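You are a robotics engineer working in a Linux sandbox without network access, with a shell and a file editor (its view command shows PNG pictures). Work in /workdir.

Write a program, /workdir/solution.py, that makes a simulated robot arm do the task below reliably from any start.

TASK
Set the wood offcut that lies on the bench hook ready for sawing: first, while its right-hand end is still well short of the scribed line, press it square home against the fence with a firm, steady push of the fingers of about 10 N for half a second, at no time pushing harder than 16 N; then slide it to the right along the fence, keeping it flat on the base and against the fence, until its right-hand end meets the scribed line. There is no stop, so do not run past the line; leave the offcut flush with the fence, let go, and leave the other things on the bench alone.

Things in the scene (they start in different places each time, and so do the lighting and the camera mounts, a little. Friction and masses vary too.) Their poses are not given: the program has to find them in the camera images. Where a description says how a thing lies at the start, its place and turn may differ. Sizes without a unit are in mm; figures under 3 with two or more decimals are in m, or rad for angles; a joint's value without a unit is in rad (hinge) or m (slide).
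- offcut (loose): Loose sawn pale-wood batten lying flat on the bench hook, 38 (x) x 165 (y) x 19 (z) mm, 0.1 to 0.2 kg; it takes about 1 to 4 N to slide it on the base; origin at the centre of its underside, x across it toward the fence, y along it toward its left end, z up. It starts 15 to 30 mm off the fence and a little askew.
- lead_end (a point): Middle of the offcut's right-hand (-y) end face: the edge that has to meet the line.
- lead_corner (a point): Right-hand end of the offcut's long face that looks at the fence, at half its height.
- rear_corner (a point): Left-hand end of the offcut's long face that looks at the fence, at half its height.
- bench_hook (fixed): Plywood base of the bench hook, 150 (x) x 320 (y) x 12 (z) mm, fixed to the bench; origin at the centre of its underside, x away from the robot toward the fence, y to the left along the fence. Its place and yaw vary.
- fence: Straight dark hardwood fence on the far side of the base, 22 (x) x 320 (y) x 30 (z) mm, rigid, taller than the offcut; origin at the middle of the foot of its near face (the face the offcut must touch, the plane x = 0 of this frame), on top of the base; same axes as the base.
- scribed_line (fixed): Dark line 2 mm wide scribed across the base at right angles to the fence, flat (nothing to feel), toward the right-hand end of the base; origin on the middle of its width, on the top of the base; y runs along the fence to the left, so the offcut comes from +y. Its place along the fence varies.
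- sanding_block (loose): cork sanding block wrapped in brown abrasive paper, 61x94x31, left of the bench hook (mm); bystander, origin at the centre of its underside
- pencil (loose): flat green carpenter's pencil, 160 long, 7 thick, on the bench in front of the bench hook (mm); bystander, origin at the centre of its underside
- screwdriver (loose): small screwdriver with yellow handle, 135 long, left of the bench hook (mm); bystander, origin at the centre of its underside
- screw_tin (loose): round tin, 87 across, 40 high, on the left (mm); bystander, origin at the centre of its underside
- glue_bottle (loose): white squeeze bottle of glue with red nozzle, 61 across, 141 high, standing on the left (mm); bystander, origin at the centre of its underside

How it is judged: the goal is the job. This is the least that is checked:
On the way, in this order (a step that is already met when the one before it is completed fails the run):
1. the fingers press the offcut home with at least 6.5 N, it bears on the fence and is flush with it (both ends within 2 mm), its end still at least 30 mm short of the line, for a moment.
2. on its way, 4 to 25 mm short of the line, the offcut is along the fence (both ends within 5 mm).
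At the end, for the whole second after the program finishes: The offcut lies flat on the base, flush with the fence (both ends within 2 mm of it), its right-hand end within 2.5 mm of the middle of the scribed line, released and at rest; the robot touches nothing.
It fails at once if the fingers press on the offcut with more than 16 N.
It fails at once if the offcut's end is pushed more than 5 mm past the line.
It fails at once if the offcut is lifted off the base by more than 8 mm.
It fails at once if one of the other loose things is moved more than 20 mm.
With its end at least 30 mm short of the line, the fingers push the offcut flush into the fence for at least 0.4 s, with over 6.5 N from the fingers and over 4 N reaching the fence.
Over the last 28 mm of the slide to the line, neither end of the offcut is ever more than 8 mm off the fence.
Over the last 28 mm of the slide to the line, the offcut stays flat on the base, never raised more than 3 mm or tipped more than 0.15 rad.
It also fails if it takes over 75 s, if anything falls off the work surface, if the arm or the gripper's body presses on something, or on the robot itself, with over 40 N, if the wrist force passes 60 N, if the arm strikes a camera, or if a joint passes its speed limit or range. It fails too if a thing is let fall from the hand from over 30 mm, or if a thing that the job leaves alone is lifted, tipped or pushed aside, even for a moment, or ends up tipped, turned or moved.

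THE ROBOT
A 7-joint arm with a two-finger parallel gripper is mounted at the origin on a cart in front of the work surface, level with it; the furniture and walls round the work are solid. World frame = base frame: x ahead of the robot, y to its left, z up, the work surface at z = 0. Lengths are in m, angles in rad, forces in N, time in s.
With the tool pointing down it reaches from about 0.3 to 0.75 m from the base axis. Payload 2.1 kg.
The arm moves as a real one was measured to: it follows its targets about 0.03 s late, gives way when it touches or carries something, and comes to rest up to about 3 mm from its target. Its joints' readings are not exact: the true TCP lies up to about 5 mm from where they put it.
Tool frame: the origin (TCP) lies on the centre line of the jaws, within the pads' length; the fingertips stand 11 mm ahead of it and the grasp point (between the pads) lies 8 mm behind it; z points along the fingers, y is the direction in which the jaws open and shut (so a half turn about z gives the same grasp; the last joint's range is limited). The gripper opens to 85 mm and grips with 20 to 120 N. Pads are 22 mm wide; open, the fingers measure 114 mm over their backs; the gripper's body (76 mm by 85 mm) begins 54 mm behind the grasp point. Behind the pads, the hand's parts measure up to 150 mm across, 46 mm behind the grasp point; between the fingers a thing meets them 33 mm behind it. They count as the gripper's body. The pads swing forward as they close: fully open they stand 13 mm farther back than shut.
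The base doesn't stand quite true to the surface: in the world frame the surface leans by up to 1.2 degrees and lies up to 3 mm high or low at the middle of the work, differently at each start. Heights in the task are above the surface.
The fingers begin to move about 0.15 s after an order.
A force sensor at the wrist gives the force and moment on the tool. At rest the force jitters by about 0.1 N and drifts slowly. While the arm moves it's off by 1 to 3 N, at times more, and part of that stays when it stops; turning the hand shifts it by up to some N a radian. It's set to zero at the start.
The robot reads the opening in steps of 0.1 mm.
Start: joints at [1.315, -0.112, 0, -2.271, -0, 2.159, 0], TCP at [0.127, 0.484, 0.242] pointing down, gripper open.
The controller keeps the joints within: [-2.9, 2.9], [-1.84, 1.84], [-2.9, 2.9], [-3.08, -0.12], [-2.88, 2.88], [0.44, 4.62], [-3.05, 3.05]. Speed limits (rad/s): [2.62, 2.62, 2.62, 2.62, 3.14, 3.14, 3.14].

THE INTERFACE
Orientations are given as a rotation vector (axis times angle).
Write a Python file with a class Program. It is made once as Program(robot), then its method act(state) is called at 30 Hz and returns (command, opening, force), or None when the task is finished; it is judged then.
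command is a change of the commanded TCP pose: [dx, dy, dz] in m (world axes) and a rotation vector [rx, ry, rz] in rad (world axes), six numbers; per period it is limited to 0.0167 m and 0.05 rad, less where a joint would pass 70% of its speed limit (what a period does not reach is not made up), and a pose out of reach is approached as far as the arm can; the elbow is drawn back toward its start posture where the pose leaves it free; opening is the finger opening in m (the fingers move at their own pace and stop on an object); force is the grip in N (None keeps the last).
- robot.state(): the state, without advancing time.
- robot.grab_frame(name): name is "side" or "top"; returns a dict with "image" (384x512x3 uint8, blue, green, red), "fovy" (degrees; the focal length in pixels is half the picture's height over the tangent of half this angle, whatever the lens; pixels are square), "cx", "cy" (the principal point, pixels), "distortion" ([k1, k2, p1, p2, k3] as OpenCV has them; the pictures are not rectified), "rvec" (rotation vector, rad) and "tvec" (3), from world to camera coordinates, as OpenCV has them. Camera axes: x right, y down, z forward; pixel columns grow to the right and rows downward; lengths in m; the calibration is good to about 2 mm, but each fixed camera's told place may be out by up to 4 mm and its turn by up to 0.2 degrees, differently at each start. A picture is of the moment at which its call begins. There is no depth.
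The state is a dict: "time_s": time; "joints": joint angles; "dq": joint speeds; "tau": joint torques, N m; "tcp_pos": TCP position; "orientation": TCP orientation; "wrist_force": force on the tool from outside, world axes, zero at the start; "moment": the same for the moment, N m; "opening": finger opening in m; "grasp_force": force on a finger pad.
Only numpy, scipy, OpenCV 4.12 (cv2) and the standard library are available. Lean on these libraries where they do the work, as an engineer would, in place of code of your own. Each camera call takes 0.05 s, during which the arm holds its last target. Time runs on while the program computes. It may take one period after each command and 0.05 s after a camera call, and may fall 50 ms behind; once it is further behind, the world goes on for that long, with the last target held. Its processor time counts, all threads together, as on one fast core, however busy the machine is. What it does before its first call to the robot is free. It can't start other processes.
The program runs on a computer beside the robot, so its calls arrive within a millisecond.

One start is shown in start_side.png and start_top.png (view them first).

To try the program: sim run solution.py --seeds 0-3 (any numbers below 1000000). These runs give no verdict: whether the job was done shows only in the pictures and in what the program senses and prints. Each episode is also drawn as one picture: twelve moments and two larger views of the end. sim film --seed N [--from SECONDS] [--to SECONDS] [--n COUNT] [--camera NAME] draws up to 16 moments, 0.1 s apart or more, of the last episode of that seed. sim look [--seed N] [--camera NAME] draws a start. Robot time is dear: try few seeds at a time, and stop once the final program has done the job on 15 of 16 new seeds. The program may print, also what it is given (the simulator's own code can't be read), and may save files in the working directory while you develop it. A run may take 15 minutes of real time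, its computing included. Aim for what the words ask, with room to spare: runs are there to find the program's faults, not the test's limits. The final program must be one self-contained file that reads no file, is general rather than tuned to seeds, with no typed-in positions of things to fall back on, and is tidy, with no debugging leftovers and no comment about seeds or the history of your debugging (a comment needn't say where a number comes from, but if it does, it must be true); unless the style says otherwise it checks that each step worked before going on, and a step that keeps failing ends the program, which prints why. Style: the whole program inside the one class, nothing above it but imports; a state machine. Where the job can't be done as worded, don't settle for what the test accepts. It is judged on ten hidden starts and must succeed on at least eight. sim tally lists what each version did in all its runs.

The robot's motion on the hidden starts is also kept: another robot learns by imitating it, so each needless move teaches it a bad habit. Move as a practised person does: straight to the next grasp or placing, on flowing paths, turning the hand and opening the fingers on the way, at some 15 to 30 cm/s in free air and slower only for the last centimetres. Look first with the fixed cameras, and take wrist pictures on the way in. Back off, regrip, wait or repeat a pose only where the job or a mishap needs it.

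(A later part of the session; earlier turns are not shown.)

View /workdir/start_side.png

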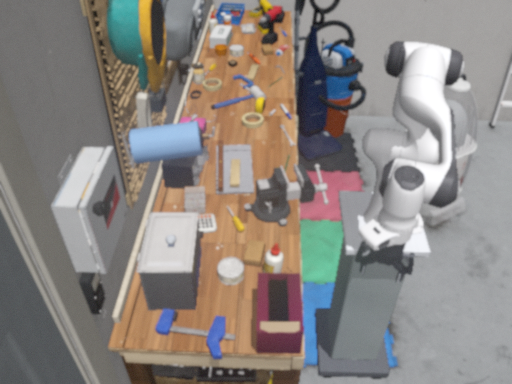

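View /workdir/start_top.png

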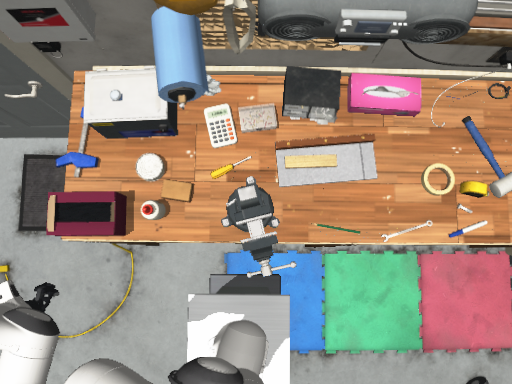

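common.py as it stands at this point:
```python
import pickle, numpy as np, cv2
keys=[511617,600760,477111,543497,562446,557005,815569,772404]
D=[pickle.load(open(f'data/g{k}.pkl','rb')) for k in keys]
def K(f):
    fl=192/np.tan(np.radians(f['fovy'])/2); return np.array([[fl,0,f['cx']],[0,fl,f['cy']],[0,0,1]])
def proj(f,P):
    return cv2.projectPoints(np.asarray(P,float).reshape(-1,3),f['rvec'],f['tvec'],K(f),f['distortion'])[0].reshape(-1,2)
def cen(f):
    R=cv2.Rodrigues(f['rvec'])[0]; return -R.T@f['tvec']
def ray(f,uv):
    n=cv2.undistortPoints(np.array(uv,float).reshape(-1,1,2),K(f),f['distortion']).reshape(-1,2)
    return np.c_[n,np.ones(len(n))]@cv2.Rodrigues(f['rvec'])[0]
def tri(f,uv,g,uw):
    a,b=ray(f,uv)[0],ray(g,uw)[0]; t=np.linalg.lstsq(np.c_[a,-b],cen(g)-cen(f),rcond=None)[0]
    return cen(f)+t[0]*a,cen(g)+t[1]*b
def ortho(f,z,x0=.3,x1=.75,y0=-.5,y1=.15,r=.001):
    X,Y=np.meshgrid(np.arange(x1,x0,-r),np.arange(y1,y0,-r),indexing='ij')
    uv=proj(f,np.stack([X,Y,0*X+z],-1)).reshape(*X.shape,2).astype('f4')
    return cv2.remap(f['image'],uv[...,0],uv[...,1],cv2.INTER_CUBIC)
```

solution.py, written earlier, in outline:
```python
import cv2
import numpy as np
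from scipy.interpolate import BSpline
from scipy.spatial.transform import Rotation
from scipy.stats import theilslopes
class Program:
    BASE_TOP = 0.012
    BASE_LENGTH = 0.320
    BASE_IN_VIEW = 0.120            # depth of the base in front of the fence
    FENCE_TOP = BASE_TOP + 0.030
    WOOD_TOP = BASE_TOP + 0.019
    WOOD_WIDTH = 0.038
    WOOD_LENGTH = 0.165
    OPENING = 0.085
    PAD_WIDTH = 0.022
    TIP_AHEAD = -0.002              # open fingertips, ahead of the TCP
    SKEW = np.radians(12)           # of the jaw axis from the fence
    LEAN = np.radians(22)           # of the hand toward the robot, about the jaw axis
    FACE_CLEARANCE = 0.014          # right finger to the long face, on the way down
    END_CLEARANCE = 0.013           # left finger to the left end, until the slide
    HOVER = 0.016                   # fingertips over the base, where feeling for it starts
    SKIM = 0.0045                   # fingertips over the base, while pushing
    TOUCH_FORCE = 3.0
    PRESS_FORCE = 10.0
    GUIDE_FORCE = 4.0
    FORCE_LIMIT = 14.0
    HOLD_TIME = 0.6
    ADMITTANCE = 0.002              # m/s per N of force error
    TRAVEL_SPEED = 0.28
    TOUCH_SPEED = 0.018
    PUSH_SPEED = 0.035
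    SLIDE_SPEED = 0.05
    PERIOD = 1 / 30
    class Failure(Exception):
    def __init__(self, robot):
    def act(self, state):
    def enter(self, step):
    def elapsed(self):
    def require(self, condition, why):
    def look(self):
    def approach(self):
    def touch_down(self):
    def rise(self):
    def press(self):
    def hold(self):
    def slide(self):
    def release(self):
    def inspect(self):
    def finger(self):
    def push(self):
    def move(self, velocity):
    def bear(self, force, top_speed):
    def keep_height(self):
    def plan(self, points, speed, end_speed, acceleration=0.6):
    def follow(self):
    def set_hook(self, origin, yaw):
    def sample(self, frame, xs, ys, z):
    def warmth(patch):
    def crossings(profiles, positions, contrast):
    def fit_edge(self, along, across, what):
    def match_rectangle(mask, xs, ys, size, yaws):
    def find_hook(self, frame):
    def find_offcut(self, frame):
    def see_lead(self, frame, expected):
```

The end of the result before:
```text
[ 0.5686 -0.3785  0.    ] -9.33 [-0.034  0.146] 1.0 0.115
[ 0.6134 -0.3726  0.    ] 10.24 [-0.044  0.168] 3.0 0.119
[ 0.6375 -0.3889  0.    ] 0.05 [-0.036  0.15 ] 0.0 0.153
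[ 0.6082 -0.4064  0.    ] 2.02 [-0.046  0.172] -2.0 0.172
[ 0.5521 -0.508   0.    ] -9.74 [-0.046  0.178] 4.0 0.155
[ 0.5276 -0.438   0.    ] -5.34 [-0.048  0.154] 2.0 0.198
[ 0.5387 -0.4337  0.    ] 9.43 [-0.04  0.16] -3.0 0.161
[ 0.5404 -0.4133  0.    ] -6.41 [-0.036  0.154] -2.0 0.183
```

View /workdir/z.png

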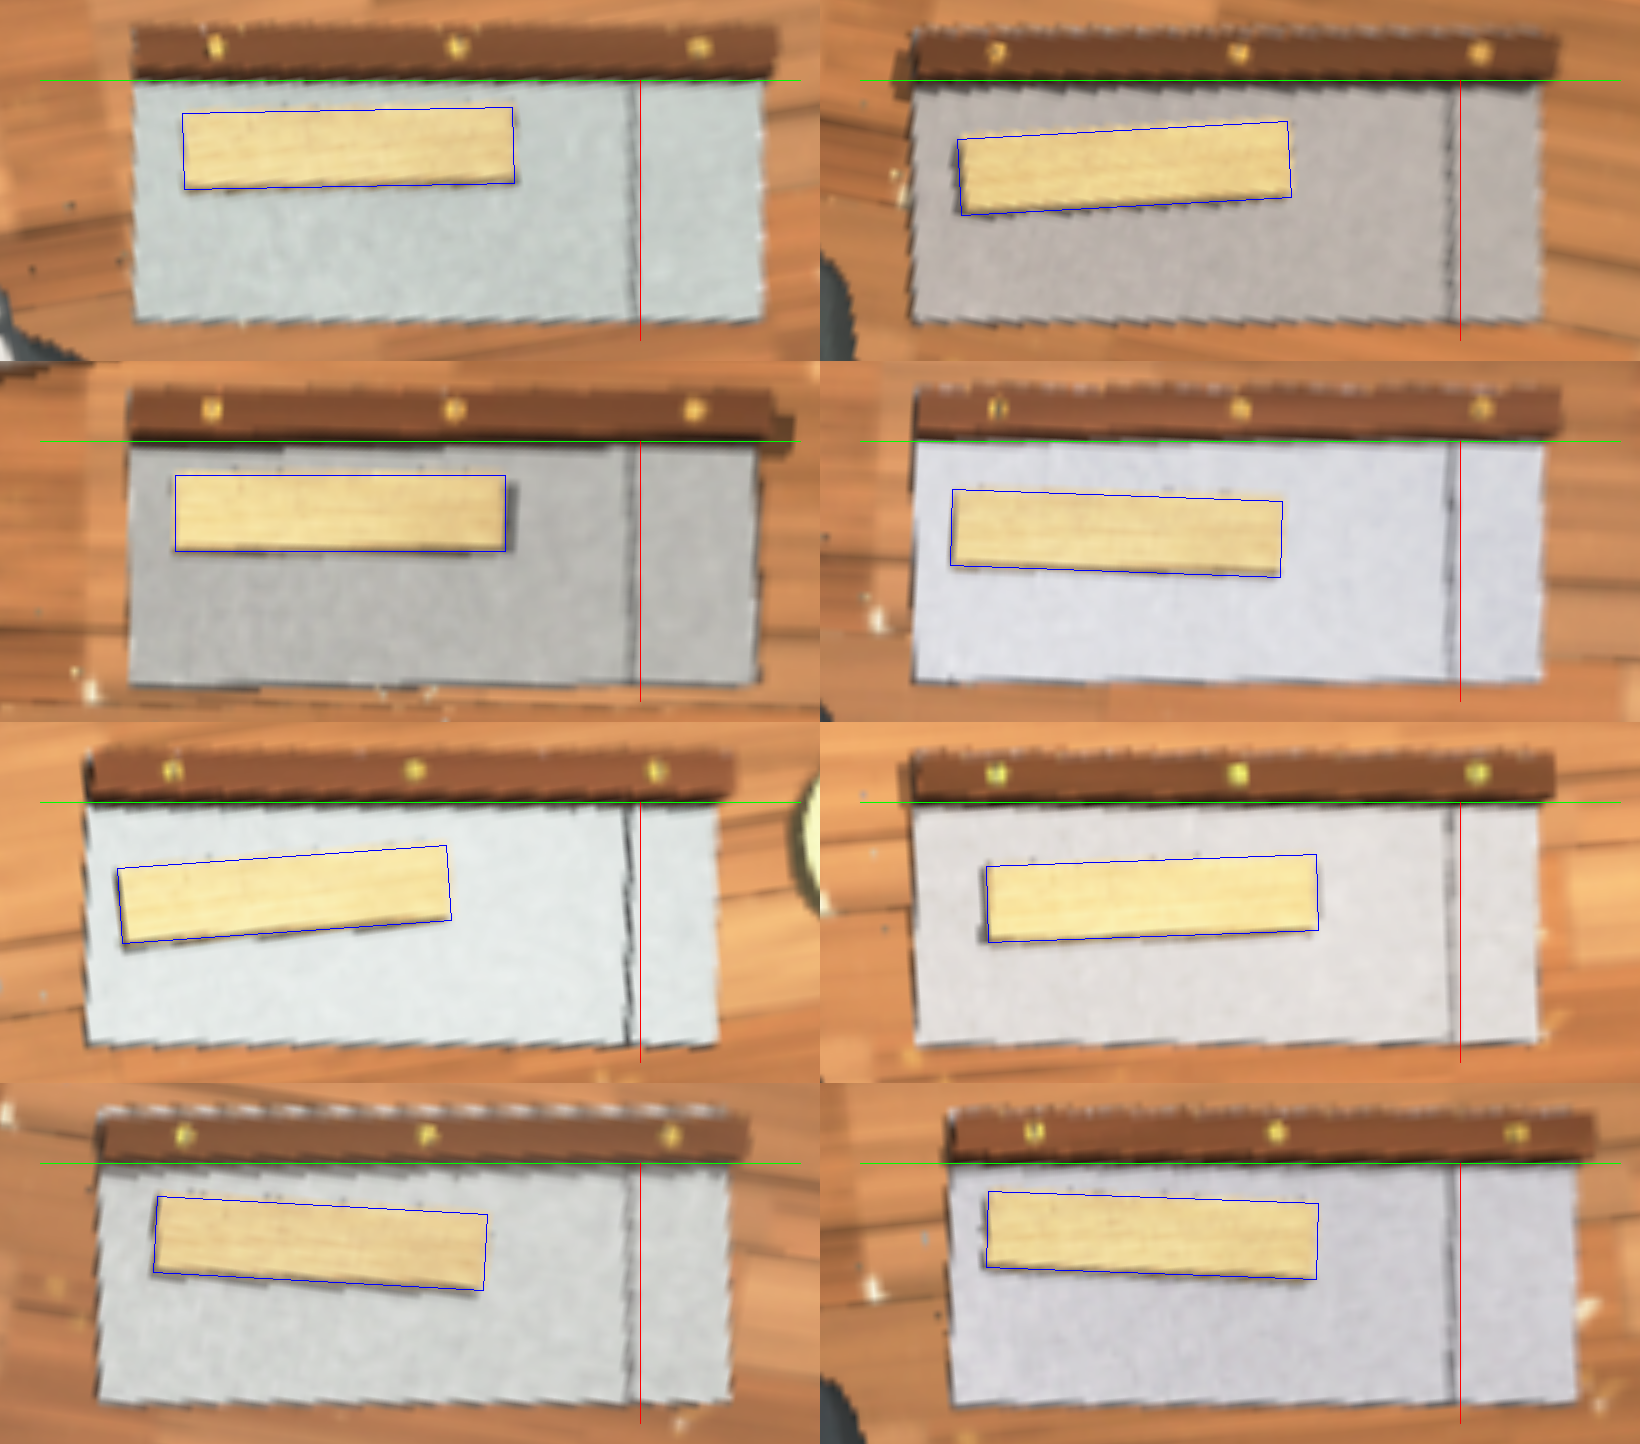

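```bash
cd /workdir; cat > wrap.txt <<'E'

import pickle
Base = Program
class Program(Base):
    def __init__(s, robot):
        s.log=[]; s.frames=[]
        class R:
            def grab_frame(_, n):
                f=robot.grab_frame(n); s.frames.append((s.now,s.step.__name__,s.tcp.copy(),f)); return f
            def state(_): return robot.state()
        super().__init__(R()); s.real=robot
    def act(s, st):
        name=s.step.__name__
        out=super().act(st)
        s.log.append((name,st,s.command.copy()))
        if out is None:
            k=abs(int(s.frames[0][3]['tvec'][0]*1e7)); print('key',k)
            pickle.dump(dict(log=s.log,frames=s.frames,origin=s.origin,yaw=s.yaw,to_finger=getattr(s,'to_finger',None),tare=getattr(s,'tare',0),offsets=getattr(s,'offsets',[]),side=s.real.grab_frame('side')),open(f'/workdir/data/r{k}.pkl','wb'))
        return out
E
cat > show.py <<'E'
import pickle,sys,numpy as np
from scipy.spatial.transform import Rotation as R
np.set_printoptions(precision=1,suppress=True,linewidth=200,floatmode='fixed')
d=pickle.load(open(f'data/r{sys.argv[1]}.pkl','rb')); A=R.from_euler('z',d['yaw']).as_matrix(); n=int(sys.argv[2])
for i,(nm,st,c) in enumerate(d['log']):
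    if i%(n*4 if nm=='approach' else n): continue
    print(f"{st['time_s']:.2f} {nm:10s}",1e3*A.T@(st['tcp_pos']+d['to_finger']-d['origin']),'err',1e3*A.T@(c-st['tcp_pos']),'F',A.T@(st['wrist_force']-d['tare']),round(st['opening']*1e3,1))
print(np.array(d['offsets'])*1e3)
E
cat solution.py wrap.txt > dev.py; sim run dev.py --seeds 0; python3 show.py 511617 2
```

```text
seed 0: ran (14.0 s, 0.05 s of it while the program computed)
  peaks (forces smoothed over 0.04 s; joint_speed as a share of its limit): {'wrist_N': 12.5, 'joint_speed': 0.35}
  printed:
    Pressed home with 9.7 N
    lead -2.994723207495738e-05 [-0.00228592 -0.00230525]
    key 511617
seed 0 drawn, picture: /workdir/pics/film_9_0.png
1 run
0.00 look       [-575.8  734.5  247.7] err [0.0 0.0 0.0] F [-0.6  1.2 -0.3] 85.4
0.37 approach   [-563.5  721.9  247.0] err [  8.3 -10.6  -0.1] F [-2.4  4.0  0.9] 85.0
0.63 approach   [-521.4  674.8  246.4] err [ 11.4 -14.8  -1.3] F [-2.1  3.1 -1.4] 85.0
0.90 approach   [-471.5  617.9  244.6] err [ 10.9 -13.8  -1.4] F [-1.6  0.0 -0.8] 85.0
1.17 approach   [-422.2  561.7  242.7] err [ 11.1 -13.6  -1.4] F [ 0.4  1.1 -1.4] 85.0
1.43 approach   [-373.2  505.7  240.7] err [ 11.5 -13.5  -1.4] F [ 0.6 -0.1 -1.1] 85.0
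1.70 approach   [-324.1  449.6  238.8] err [ 11.7 -13.4  -1.4] F [-0.3  1.4 -0.4] 85.0
1.97 approach   [-276.1  393.1  237.5] err [ 13.1 -12.8  -2.1] F [ 1.7 -0.3 -0.3] 85.0
2.23 approach   [-226.8  337.6  234.7] err [ 13.3 -13.2  -1.2] F [-0.2  1.7  0.7] 85.0
2.50 approach   [-177.5  281.0  232.6] err [ 13.4 -12.6  -1.1] F [-0.9  0.5 -0.8] 85.0
2.77 approach   [-128.4  225.6  230.6] err [ 13.7 -13.2  -1.0] F [ 1.4  3.3 -1.9] 85.0
3.03 approach   [-80.7 170.7 223.0] err [  9.8  -7.8 -17.3] F [ 1.7 -1.5  5.4] 85.0
3.30 approach   [-68.8 160.8 146.7] err [  1.6  -2.1 -12.6] F [ 0.6  0.2 -1.7] 85.0
3.57 approach   [-69.9 160.0  90.1] err [  2.6  -1.3 -10.2] F [ 0.5 -1.7 -0.4] 85.0
3.83 approach   [-69.2 159.9  52.2] err [ 2.0 -1.2 -5.0] F [ 0.9 -0.1  0.1] 85.0
4.10 touch_down [-68.7 159.9  36.1] err [ 1.4 -1.2 -0.5] F [ 0.4 -0.0 -0.6] 85.0
4.17 touch_down [-68.5 159.7  35.4] err [ 1.3 -1.0 -1.0] F [ 0.2 -0.1 -0.1] 85.0
4.23 touch_down [-68.5 159.8  35.2] err [ 1.3 -1.1 -2.0] F [ 0.5 -0.0  0.3] 85.0
4.30 touch_down [-68.5 160.0  34.5] err [ 1.3 -1.3 -2.5] F [0.5 0.1 0.3] 85.0
4.37 touch_down [-68.7 160.0  33.2] err [ 1.4 -1.3 -2.4] F [-0.3  0.2 -0.4] 85.0
4.43 touch_down [-68.7 160.0  31.6] err [ 1.5 -1.3 -1.9] F [-0.2  0.3 -0.1] 85.0
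4.50 touch_down [-68.7 159.9  30.1] err [ 1.5 -1.2 -1.6] F [ 0.3  0.2 -0.2] 85.0
4.57 touch_down [-68.6 159.9  28.9] err [ 1.4 -1.2 -1.6] F [ 0.5  0.3 -0.2] 85.0
4.63 touch_down [-68.6 159.9  27.9] err [ 1.3 -1.2 -1.8] F [ 0.3  0.3 -0.0] 85.0
4.70 touch_down [-68.6 159.9  26.8] err [ 1.3 -1.2 -2.0] F [ 0.1 -0.2  0.2] 85.0
4.77 touch_down [-68.6 159.9  25.7] err [ 1.4 -1.2 -2.0] F [-0.1 -0.5  0.1] 85.0
4.83 touch_down [-68.6 159.9  24.4] err [ 1.4 -1.2 -1.9] F [ 0.3  0.1 -0.2] 85.0
4.90 touch_down [-68.6 159.9  23.1] err [ 1.4 -1.2 -1.9] F [ 0.5 -0.0  0.1] 85.0
4.97 touch_down [-68.6 159.9  21.9] err [ 1.4 -1.2 -1.8] F [0.3 0.2 0.2] 85.0
5.03 touch_down [-68.6 159.9  20.7] err [ 1.4 -1.2 -1.9] F [ 0.4  0.0 -0.2] 85.0
5.10 touch_down [-68.6 159.9  19.6] err [ 1.4 -1.2 -1.9] F [-0.3  0.1 -0.4] 85.0
5.17 touch_down [-68.4 159.9  18.7] err [ 1.2 -1.2 -1.6] F [-3.9 -0.3  5.7] 85.0
5.23 rise       [-68.3 159.9  18.7] err [ 1.1 -1.2 -0.2] F [-3.9  0.4  5.5] 85.0
5.30 rise       [-68.2 159.9  19.0] err [ 1.0 -1.2  1.0] F [-1.0 -0.2  1.2] 85.0
5.37 rise       [-67.8 160.1  19.5] err [ 0.5 -1.4  1.7] F [ 0.1  0.2 -0.0] 85.0
5.43 rise       [-67.0 160.3  20.7] err [-0.2 -1.6  1.4] F [ 0.2  0.1 -0.2] 85.0
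5.50 rise       [-66.6 160.2  22.0] err [-0.7 -1.5  0.6] F [-0.1 -0.2  0.1] 85.0
5.57 press      [-66.5 159.9  22.9] err [-0.1 -1.2 -0.1] F [ 0.1 -0.2  0.4] 85.0
5.63 press      [-66.5 159.8  23.1] err [ 1.2 -1.1 -0.4] F [-0.1  0.1  0.1] 85.0
5.70 press      [-66.2 160.0  23.3] err [ 2.3 -1.3 -0.5] F [-0.1 -0.0 -0.1] 85.0
5.77 press      [-65.1 160.1  23.7] err [ 2.6 -1.4 -1.0] F [0.3 0.0 0.1] 85.0
5.83 press      [-63.5 160.0  24.0] err [ 2.4 -1.4 -1.6] F [ 0.4 -0.0 -0.0] 85.0
5.90 press      [-61.9 159.9  23.8] err [ 2.2 -1.2 -1.6] F [ 0.4 -0.7  0.7] 85.0
5.97 press      [-60.5 159.9  23.2] err [ 2.2 -1.2 -1.2] F [0.9 0.1 0.7] 85.0
6.03 press      [-59.1 159.9  22.8] err [ 2.2 -1.2 -0.6] F [ 0.2  0.3 -0.0] 85.0
6.10 press      [-57.7 160.0  22.8] err [ 2.2 -1.3 -0.5] F [ 0.2  0.7 -0.0] 85.0
6.17 press      [-56.3 160.0  23.1] err [ 2.1 -1.3 -0.8] F [-0.1  0.0  0.3] 85.0
6.23 press      [-55.0 160.0  23.5] err [ 2.1 -1.3 -1.2] F [-0.2 -0.3  0.1] 85.0
6.30 press      [-54.0 160.0  23.4] err [ 2.3 -1.3 -1.2] F [-0.8 -0.2  0.3] 85.0
6.37 press      [-52.8 160.0  23.2] err [ 2.4 -1.3 -1.1] F [-0.6  0.0  0.6] 85.0
6.43 press      [-51.5 159.9  23.2] err [ 2.3 -1.2 -1.1] F [-0.9  0.1  0.5] 85.0
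6.50 press      [-50.3 159.9  23.2] err [ 2.3 -1.3 -1.0] F [-1.1 -0.0  0.6] 85.0
6.57 press      [-49.0 160.0  23.2] err [ 2.3 -1.3 -1.1] F [-1.0 -0.4  0.4] 85.0
6.63 press      [-47.8 160.0  23.2] err [ 2.3 -1.3 -1.1] F [-0.7  0.3  0.6] 85.0
6.70 press      [-46.6 160.0  23.2] err [ 2.3 -1.3 -1.1] F [0.2 0.5 1.0] 85.0
6.77 press      [-45.4 160.0  23.2] err [ 2.1 -1.3 -1.1] F [-0.6  0.1  0.4] 85.0
6.83 press      [-44.3 159.9  23.2] err [ 1.9 -1.3 -1.1] F [-0.4  0.1  0.8] 85.0
6.90 press      [-43.4 160.0  23.2] err [ 1.7 -1.3 -1.1] F [-0.7  0.2  1.5] 85.0
6.97 press      [-42.7 159.9  23.2] err [ 1.7 -1.2 -1.1] F [-0.6  0.1  0.9] 85.0
7.03 press      [-42.1 159.9  23.2] err [ 1.7 -1.2 -1.1] F [-0.3 -0.2  0.7] 85.0
7.10 press      [-41.5 159.9  23.2] err [ 1.8 -1.2 -1.1] F [-0.6  0.5  1.0] 85.0
7.17 press      [-40.8 159.9  23.2] err [ 1.8 -1.3 -1.1] F [-0.6  0.7  1.4] 85.0
7.23 press      [-40.1 159.9  23.2] err [ 1.8 -1.2 -1.1] F [-0.9  0.7  0.9] 85.0
7.30 press      [-39.6 159.8  23.2] err [ 1.9 -1.1 -1.1] F [-0.7 -0.0  0.7] 85.0
7.37 press      [-39.0 159.7  23.2] err [ 2.0 -1.0 -1.1] F [-0.7 -0.0  0.9] 85.0
7.43 press      [-38.4 159.6  23.1] err [ 2.0 -1.0 -1.1] F [-2.0  0.0  1.7] 85.0
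7.50 press      [-38.2 159.6  23.1] err [ 2.5 -0.9 -1.0] F [-3.0  0.1  2.7] 85.0
7.57 press      [-38.1 159.6  23.1] err [ 3.1 -0.9 -1.0] F [-3.8  0.3  3.0] 85.0
7.63 press      [-38.0 159.6  23.1] err [ 3.7 -0.9 -1.0] F [-5.0  0.4  3.6] 85.0
7.70 press      [-37.9 159.6  23.1] err [ 4.1 -0.9 -1.0] F [-6.2  0.7  4.3] 85.0
7.77 press      [-37.8 159.6  23.1] err [ 4.4 -0.9 -1.0] F [-7.1  0.9  5.1] 85.0
7.83 press      [-37.7 159.6  23.1] err [ 4.7 -0.9 -0.9] F [-7.8  1.0  5.7] 85.0
7.90 press      [-37.7 159.6  23.1] err [ 4.9 -0.9 -0.9] F [-8.3  1.1  5.9] 85.0
7.97 press      [-37.7 159.6  23.1] err [ 5.0 -0.9 -0.9] F [-8.7  1.0  6.2] 85.0
8.03 press      [-37.6 159.6  23.1] err [ 5.1 -0.9 -0.9] F [-9.1  0.9  6.4] 85.0
8.10 hold       [-37.6 159.6  23.1] err [ 5.2 -0.9 -0.9] F [-9.2  1.2  6.7] 85.0
8.17 hold       [-37.6 159.6  23.1] err [ 5.3 -0.9 -0.9] F [-9.5  1.1  6.8] 85.0
8.23 hold       [-37.6 159.6  23.1] err [ 5.4 -0.9 -0.9] F [-9.5  1.1  7.0] 85.0
8.30 hold       [-37.6 159.6  23.1] err [ 5.4 -0.9 -0.9] F [-9.6  1.1  6.9] 85.0
8.37 hold       [-37.6 159.6  23.1] err [ 5.4 -0.9 -0.9] F [-9.8  1.0  7.0] 85.0
8.43 hold       [-37.6 159.6  23.1] err [ 5.4 -0.9 -0.9] F [-9.9  0.9  7.1] 85.0
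8.50 hold       [-37.6 159.6  23.1] err [ 5.4 -0.9 -0.9] F [-9.8  1.1  7.1] 85.0
8.57 hold       [-37.6 159.6  23.1] err [ 5.5 -0.9 -0.9] F [-9.8  1.0  7.1] 85.0
8.63 hold       [-37.6 159.6  23.1] err [ 5.5 -0.9 -0.9] F [-9.9  0.9  7.0] 85.0
8.75 slide      [-37.6 159.6  23.1] err [ 4.7 -1.2 -0.9] F [-9.9  1.1  7.1] 85.0
8.82 slide      [-37.6 159.5  23.1] err [ 3.9 -2.0 -0.9] F [-10.0   1.5   6.8] 85.0
8.88 slide      [-37.7 159.4  23.0] err [ 3.3 -3.1 -0.8] F [-9.1  2.4  6.9] 85.0
9.00 slide      [-37.8 159.2  23.0] err [ 2.8 -4.5 -0.6] F [-8.4  4.1  7.3] 85.0
9.07 slide      [-37.9 159.0  23.0] err [ 2.4 -6.4 -0.6] F [-7.8  4.7  6.7] 85.0
9.18 slide      [-38.2 155.4  23.2] err [ 2.6 -5.4 -0.8] F [-2.2  1.7  1.8] 85.0
9.25 slide      [-38.2 152.2  23.2] err [ 2.9 -5.2 -0.8] F [-1.8  1.5  1.0] 85.0
9.32 slide      [-38.0 149.0  23.0] err [ 2.8 -5.3 -0.6] F [-3.0  2.2  1.7] 85.0
9.43 slide      [-37.9 145.2  23.1] err [ 2.9 -4.8 -0.6] F [-3.1  2.2  1.7] 85.0
9.50 slide      [-37.9 143.4  23.0] err [ 2.9 -6.4 -0.5] F [-3.8  2.8  1.9] 85.0
9.62 slide      [-37.8 138.0  23.0] err [ 3.1 -4.3 -0.5] F [-1.7  1.5  1.4] 85.0
9.68 slide      [-37.7 135.5  22.9] err [ 3.1 -5.1 -0.3] F [-3.4  2.0  2.2] 85.0
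9.75 slide      [-37.7 133.2  23.0] err [ 3.1 -6.1 -0.3] F [-3.6  2.2  1.5] 85.0
9.87 slide      [-37.7 128.5  23.0] err [ 3.2 -4.8 -0.2] F [-3.5  1.7  0.9] 85.0
9.93 slide      [-37.6 126.3  22.9] err [ 3.0 -5.9 -0.0] F [-4.4  2.9  1.3] 85.0
10.05 slide      [-37.6 121.1  23.0] err [ 3.1 -4.1 -0.1] F [-2.8  2.0 -0.3] 85.0
10.12 slide      [-37.5 118.7  22.9] err [ 3.2 -4.8  0.1] F [-2.7  2.2  0.3] 85.0
10.18 slide      [-37.5 116.5  22.9] err [ 3.2 -5.4  0.2] F [-3.5  2.8  0.5] 85.0
10.30 slide      [-37.4 112.4  22.9] err [ 3.3 -3.5  0.3] F [-2.8  1.1  0.3] 85.0
10.37 slide      [-37.4 110.9  22.8] err [ 3.3 -4.1  0.4] F [-3.5  1.5  0.3] 85.0
10.48 slide      [-37.4 108.4  23.0] err [ 3.5 -3.3  0.4] F [-2.6  1.5 -0.4] 85.0
10.55 slide      [-37.3 107.2  22.9] err [ 3.5 -3.6  0.6] F [-3.3  1.8  0.3] 85.0
10.62 slide      [-37.3 106.1  22.9] err [ 3.5 -3.9  0.7] F [-3.2  1.5  0.0] 85.0
10.73 slide      [-37.3 104.1  22.9] err [ 3.7 -3.0  0.7] F [-3.1  1.2 -0.3] 85.0
10.80 slide      [-37.2 103.4  22.9] err [ 3.6 -3.3  0.8] F [-4.1  1.4  0.0] 85.0
10.92 slide      [-37.2 102.1  23.0] err [ 3.7 -2.9  0.8] F [-2.9  1.4 -0.9] 85.0
10.98 slide      [-37.2 101.5  22.9] err [ 3.8 -3.0  0.9] F [-3.4  1.6 -0.7] 85.0
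11.05 slide      [-37.2 101.0  22.9] err [ 3.9 -3.1  1.0] F [-3.3  1.9 -0.7] 85.0
11.17 slide      [-37.2 100.1  23.0] err [ 3.9 -2.8  1.1] F [-4.1  1.6 -1.2] 85.0
11.23 slide      [-37.2  99.8  23.0] err [ 3.8 -3.0  1.1] F [-4.0  1.9 -1.0] 85.0
11.35 slide      [-37.2  99.0  23.0] err [ 3.9 -2.6  1.1] F [-3.9  1.3 -1.2] 85.0
11.42 slide      [-37.2  98.7  23.0] err [ 3.9 -2.7  1.2] F [-3.7  1.1 -1.5] 85.0
11.48 slide      [-37.1  98.5  23.0] err [ 3.9 -2.7  1.2] F [-3.8  1.6 -1.6] 85.0
11.60 slide      [-37.1  98.1  23.1] err [ 3.9 -2.6  1.2] F [-3.8  1.6 -1.2] 85.0
11.67 slide      [-37.1  97.9  23.1] err [ 3.9 -2.6  1.2] F [-3.8  1.4 -1.1] 85.0
11.73 release    [-37.2  97.8  23.1] err [ 2.7 -1.6  1.6] F [-3.2  1.4 -1.1] 85.0
11.80 release    [-37.3  97.9  23.0] err [-0.2  0.5  3.5] F [-2.5  0.5 -1.1] 85.0
11.87 release    [-37.8  98.4  23.9] err [-3.7  3.1  7.2] F [-0.3 -1.0 -1.6] 85.0
11.93 release    [-39.1 100.6  28.4] err [-6.8  4.6 10.1] F [ 2.9 -1.6 -1.0] 85.0
12.00 release    [-42.7 105.2  36.3] err [-7.4  3.7 10.4] F [ 1.4 -1.2 -2.0] 85.0
12.07 release    [-47.8 110.4  46.3] err [-6.0  1.9  9.0] F [ 0.3  0.4 -0.6] 85.0
12.13 release    [-52.5 114.6  56.6] err [-4.4  0.7  6.5] F [ 0.3  0.4 -0.4] 85.0
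12.20 release    [-56.0 117.4  65.7] err [-3.5  0.3  4.3] F [ 0.3 -0.5  2.1] 85.0
12.27 release    [-58.6 119.3  72.5] err [-3.0  0.4  3.1] F [-0.4  0.9  0.3] 85.0
12.33 release    [-60.6 120.9  77.3] err [-2.5  0.3  2.7] F [0.2 0.7 1.0] 85.0
12.40 release    [-62.3 122.4  80.9] err [-1.9 -0.0  2.4] F [-0.9  0.5 -0.7] 85.0
12.47 release    [-63.4 123.6  83.9] err [-1.5 -0.6  1.5] F [-0.5  1.2  0.5] 85.0
12.53 release    [-64.2 124.4  86.1] err [-1.0 -1.1  0.2] F [-0.1  1.4  0.7] 85.0
12.60 inspect    [-64.7 124.7  87.2] err [-0.5 -1.3 -0.9] F [0.3 0.8 0.7] 85.0
[-96.1 -97.6 -97.4 -97.1 -97.3 -97.5 -97.6 -97.5 -97.7 -97.5 -97.7 -98.0 -97.6 -97.7 -97.7]
```

View /workdir/pics/film_9_0.png

```bash
cd /workdir; cat > fr.py <<'E'
import pickle,sys,numpy as np,cv2
from solution import Program
o=[]
for k in sys.argv[1:]:
    d=pickle.load(open(f'data/r{k}.pkl','rb')); p=Program(None); p.set_hook(d['origin'],d['yaw'])
    F=d['frames']; row=[]
    for i in (1,-2,-1):
        im=p.sample(F[i][3],np.arange(.04,-.14,-.0007),np.arange(.28,-.09,-.0007),.031).astype('u1').copy()
        cv2.line(im,(400,0),(400,45),(0,0,255)); cv2.line(im,(400,125),(400,150),(0,0,255)); cv2.line(im,(420,57),(520,57),(0,255,0)); cv2.putText(im,k,(5,15),0,.5,(255,255,255)); row.append(im)
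    o.append(np.hstack(row))
cv2.imwrite('z.png',np.vstack(o))
E
python3 fr.py 511617
```

View /workdir/z.png

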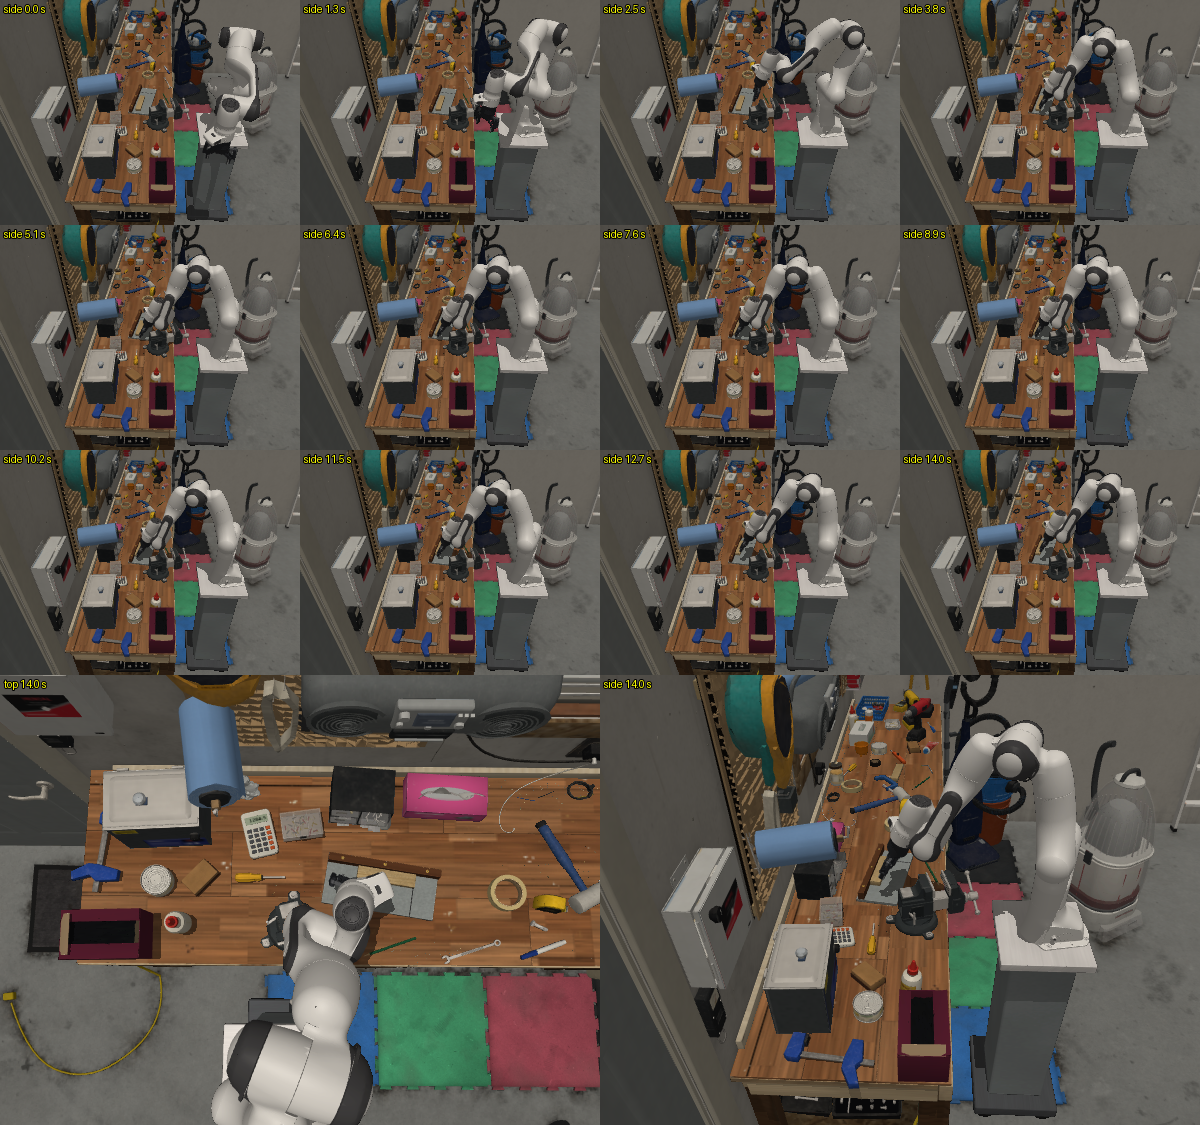

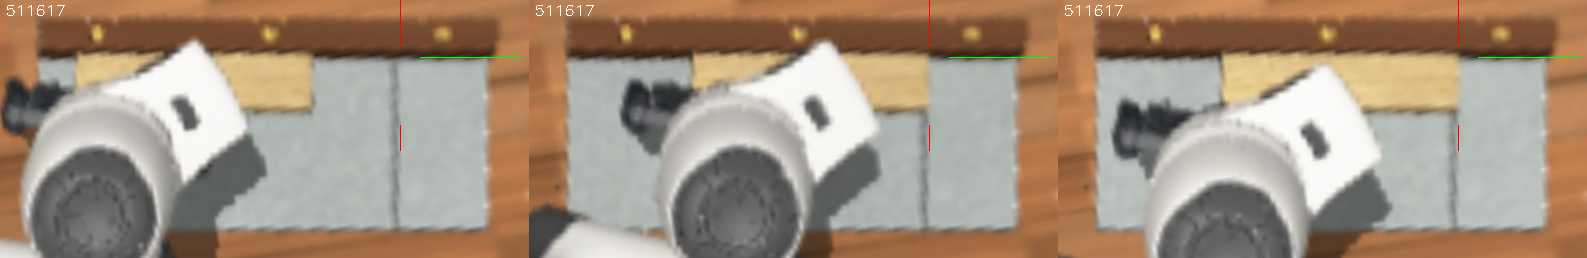

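```bash
cd /workdir; cat > fk.py <<'E'
import numpy as np
def fk(q):
    a=[0,0,0,.0825,-.0825,0,.088];d=[.333,0,.316,0,.384,0,0];al=np.array([0,-1,1,1,-1,1,1])*np.pi/2
    T=np.eye(4);o=[]
    for i in range(7):
        c,s,ca,sa=np.cos(q[i]),np.sin(q[i]),np.cos(al[i]),np.sin(al[i])
        T=T@np.array([[c,-s,0,a[i]],[s*ca,c*ca,-sa,-d[i]*sa],[s*sa,c*sa,ca,d[i]*ca],[0,0,0,1]]);o.append(T)
    return o
E
python3 -c "
from fk import *; from common import *
from solution import Program
np.set_printoptions(precision=3,suppress=True,linewidth=200)
d=pickle.load(open('data/r511617.pkl','rb'))
for n,st,c in d['log'][110:330:30]:
    T=fk(st['joints']); print(n,st['joints'],'wrist',T[5][:3,3],'tcp in 7',(np.linalg.inv(T[6])@np.r_[st['tcp_pos'],1])[:3])
import matplotlib
" ; python3 -c "
from common import *
from solution import Program
np.set_printoptions(precision=0,suppress=True,linewidth=200)
for d in D:
    p=Program(None); f=d['top'][0]; p.find_hook(f)
    xs=np.arange(.014,-.0101,-.001); a=np.median(p.sample(f,xs,np.arange(0,.24,.002),.042),axis=1)
    print('R',a[:,2]); print('W',a[:,2]-a[:,0])
"
```

```text
approach [-0.113  0.318 -0.136 -2.499  0.214  3.192 -0.078] wrist [ 0.366 -0.093  0.271] tcp in 7 [-0.    -0.     0.269]
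touch_down [-0.193  0.417 -0.064 -2.476  0.167  3.273 -0.046] wrist [ 0.365 -0.096  0.237] tcp in 7 [-0.    -0.     0.269]
press [-0.204  0.429 -0.062 -2.467  0.125  3.281 -0.01 ] wrist [ 0.367 -0.1    0.234] tcp in 7 [-0.    -0.     0.269]
press [-0.194  0.46  -0.074 -2.403  0.095  3.246  0.021] wrist [ 0.385 -0.106  0.234] tcp in 7 [-0.    -0.     0.269]
press [-0.192  0.471 -0.08  -2.375  0.072  3.225  0.046] wrist [ 0.393 -0.11   0.234] tcp in 7 [ 0.    -0.     0.269]
slide [-0.192  0.471 -0.083 -2.373  0.054  3.221  0.062] wrist [ 0.393 -0.111  0.235] tcp in 7 [-0.    -0.     0.269]
slide [-0.347  0.481 -0.014 -2.352  0.007  3.216  0.011] wrist [ 0.388 -0.146  0.234] tcp in 7 [ 0.    -0.     0.269]
slide [-0.424  0.488  0.023 -2.335 -0.006  3.202 -0.023] wrist [ 0.387 -0.164  0.235] tcp in 7 [ 0.    -0.     0.269]
R [129. 129. 128. 128. 127. 127. 127. 127. 127. 118. 108.  96.  86.  76.  70.  68.  82. 106. 134. 156. 173. 183. 190. 193. 195.]
W [76. 76. 75. 75. 75. 75. 75. 75. 75. 69. 63. 55. 49. 42. 38. 32. 26. 18. 11.  5.  1. -1. -2. -2. -2.]
R [113. 114. 115. 116. 117. 117. 118. 118. 118. 118. 114. 107.  95.  83.  71.  62.  60.  65.  73.  88. 109. 131. 152. 168. 175.]
W [68. 69. 70. 70. 71. 71. 72. 72. 72. 72. 70. 65. 57. 50. 42. 34. 27. 21. 16. 12. 11. 12. 13. 15. 15.]
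R [127. 129. 130. 131. 132. 133. 134. 134. 133. 130. 123. 111.  98.  85.  72.  62.  54.  54.  61.  73.  95. 121. 148. 164. 172.]
W [78. 79. 79. 80. 81. 81. 82. 82. 81. 79. 75. 68. 60. 52. 43. 36. 30. 24. 19. 14. 12. 10.  7.  6.  6.]
R [141. 143. 145. 146. 147. 149. 150. 152. 147. 138. 126. 114. 100.  86.  78.  89. 104. 130. 157. 179. 196. 205. 212. 216. 217.]
W [81. 82. 84. 84. 84. 85. 86. 88. 84. 79. 72. 66. 57. 48. 40. 30. 20. 12.  5. -1. -4. -5. -5. -6. -5.]
R [150. 152. 152. 153. 153. 153. 154. 154. 155. 151. 139. 124. 107.  90.  74.  64.  62.  70.  92. 121. 155. 185. 206. 215. 222.]
W [90. 91. 91. 92. 92. 92. 92. 93. 93. 91. 83. 74. 65. 54. 44. 37. 27. 21. 13.  7.  3.  0. -2. -3. -3.]
R [137. 137. 138. 138. 138. 137. 137. 136. 135. 136. 135. 123. 109.  92.  76.  63.  63.  76. 105. 142. 177. 202. 215. 221. 225.]
W [85. 85. 85. 86. 86. 85. 85. 84. 84. 84. 83. 76. 67. 57. 47. 38. 28. 24. 18. 15. 13. 13. 11. 10.  8.]
R [134. 135. 136. 136. 137. 138. 139. 140. 140. 139. 134. 122. 110. 100.  96.  98. 106. 118. 130. 138. 147. 163. 180. 195. 201.]
W [72. 73. 73. 73. 74. 74. 75. 75. 75. 74. 72. 63. 55. 46. 38. 30. 22. 14.  9.  7.  5.  5.  4.  3.  3.]
R [136. 138. 138. 138. 138. 138. 138. 139. 139. 137. 126. 113.  97.  82.  69.  65.  71.  91. 119. 143. 163. 176. 188. 198. 202.]
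W [84. 85. 85. 85. 85. 85. 85. 85. 86. 85. 78. 70. 60. 51. 42. 33. 26. 16.  8.  4.  1. -1. -2. -2. -2.]
Traceback (most recent call last):
  File "<string>", line 8, in <module>
    import matplotlib
ModuleNotFoundError: No module named 'matplotlib'
```

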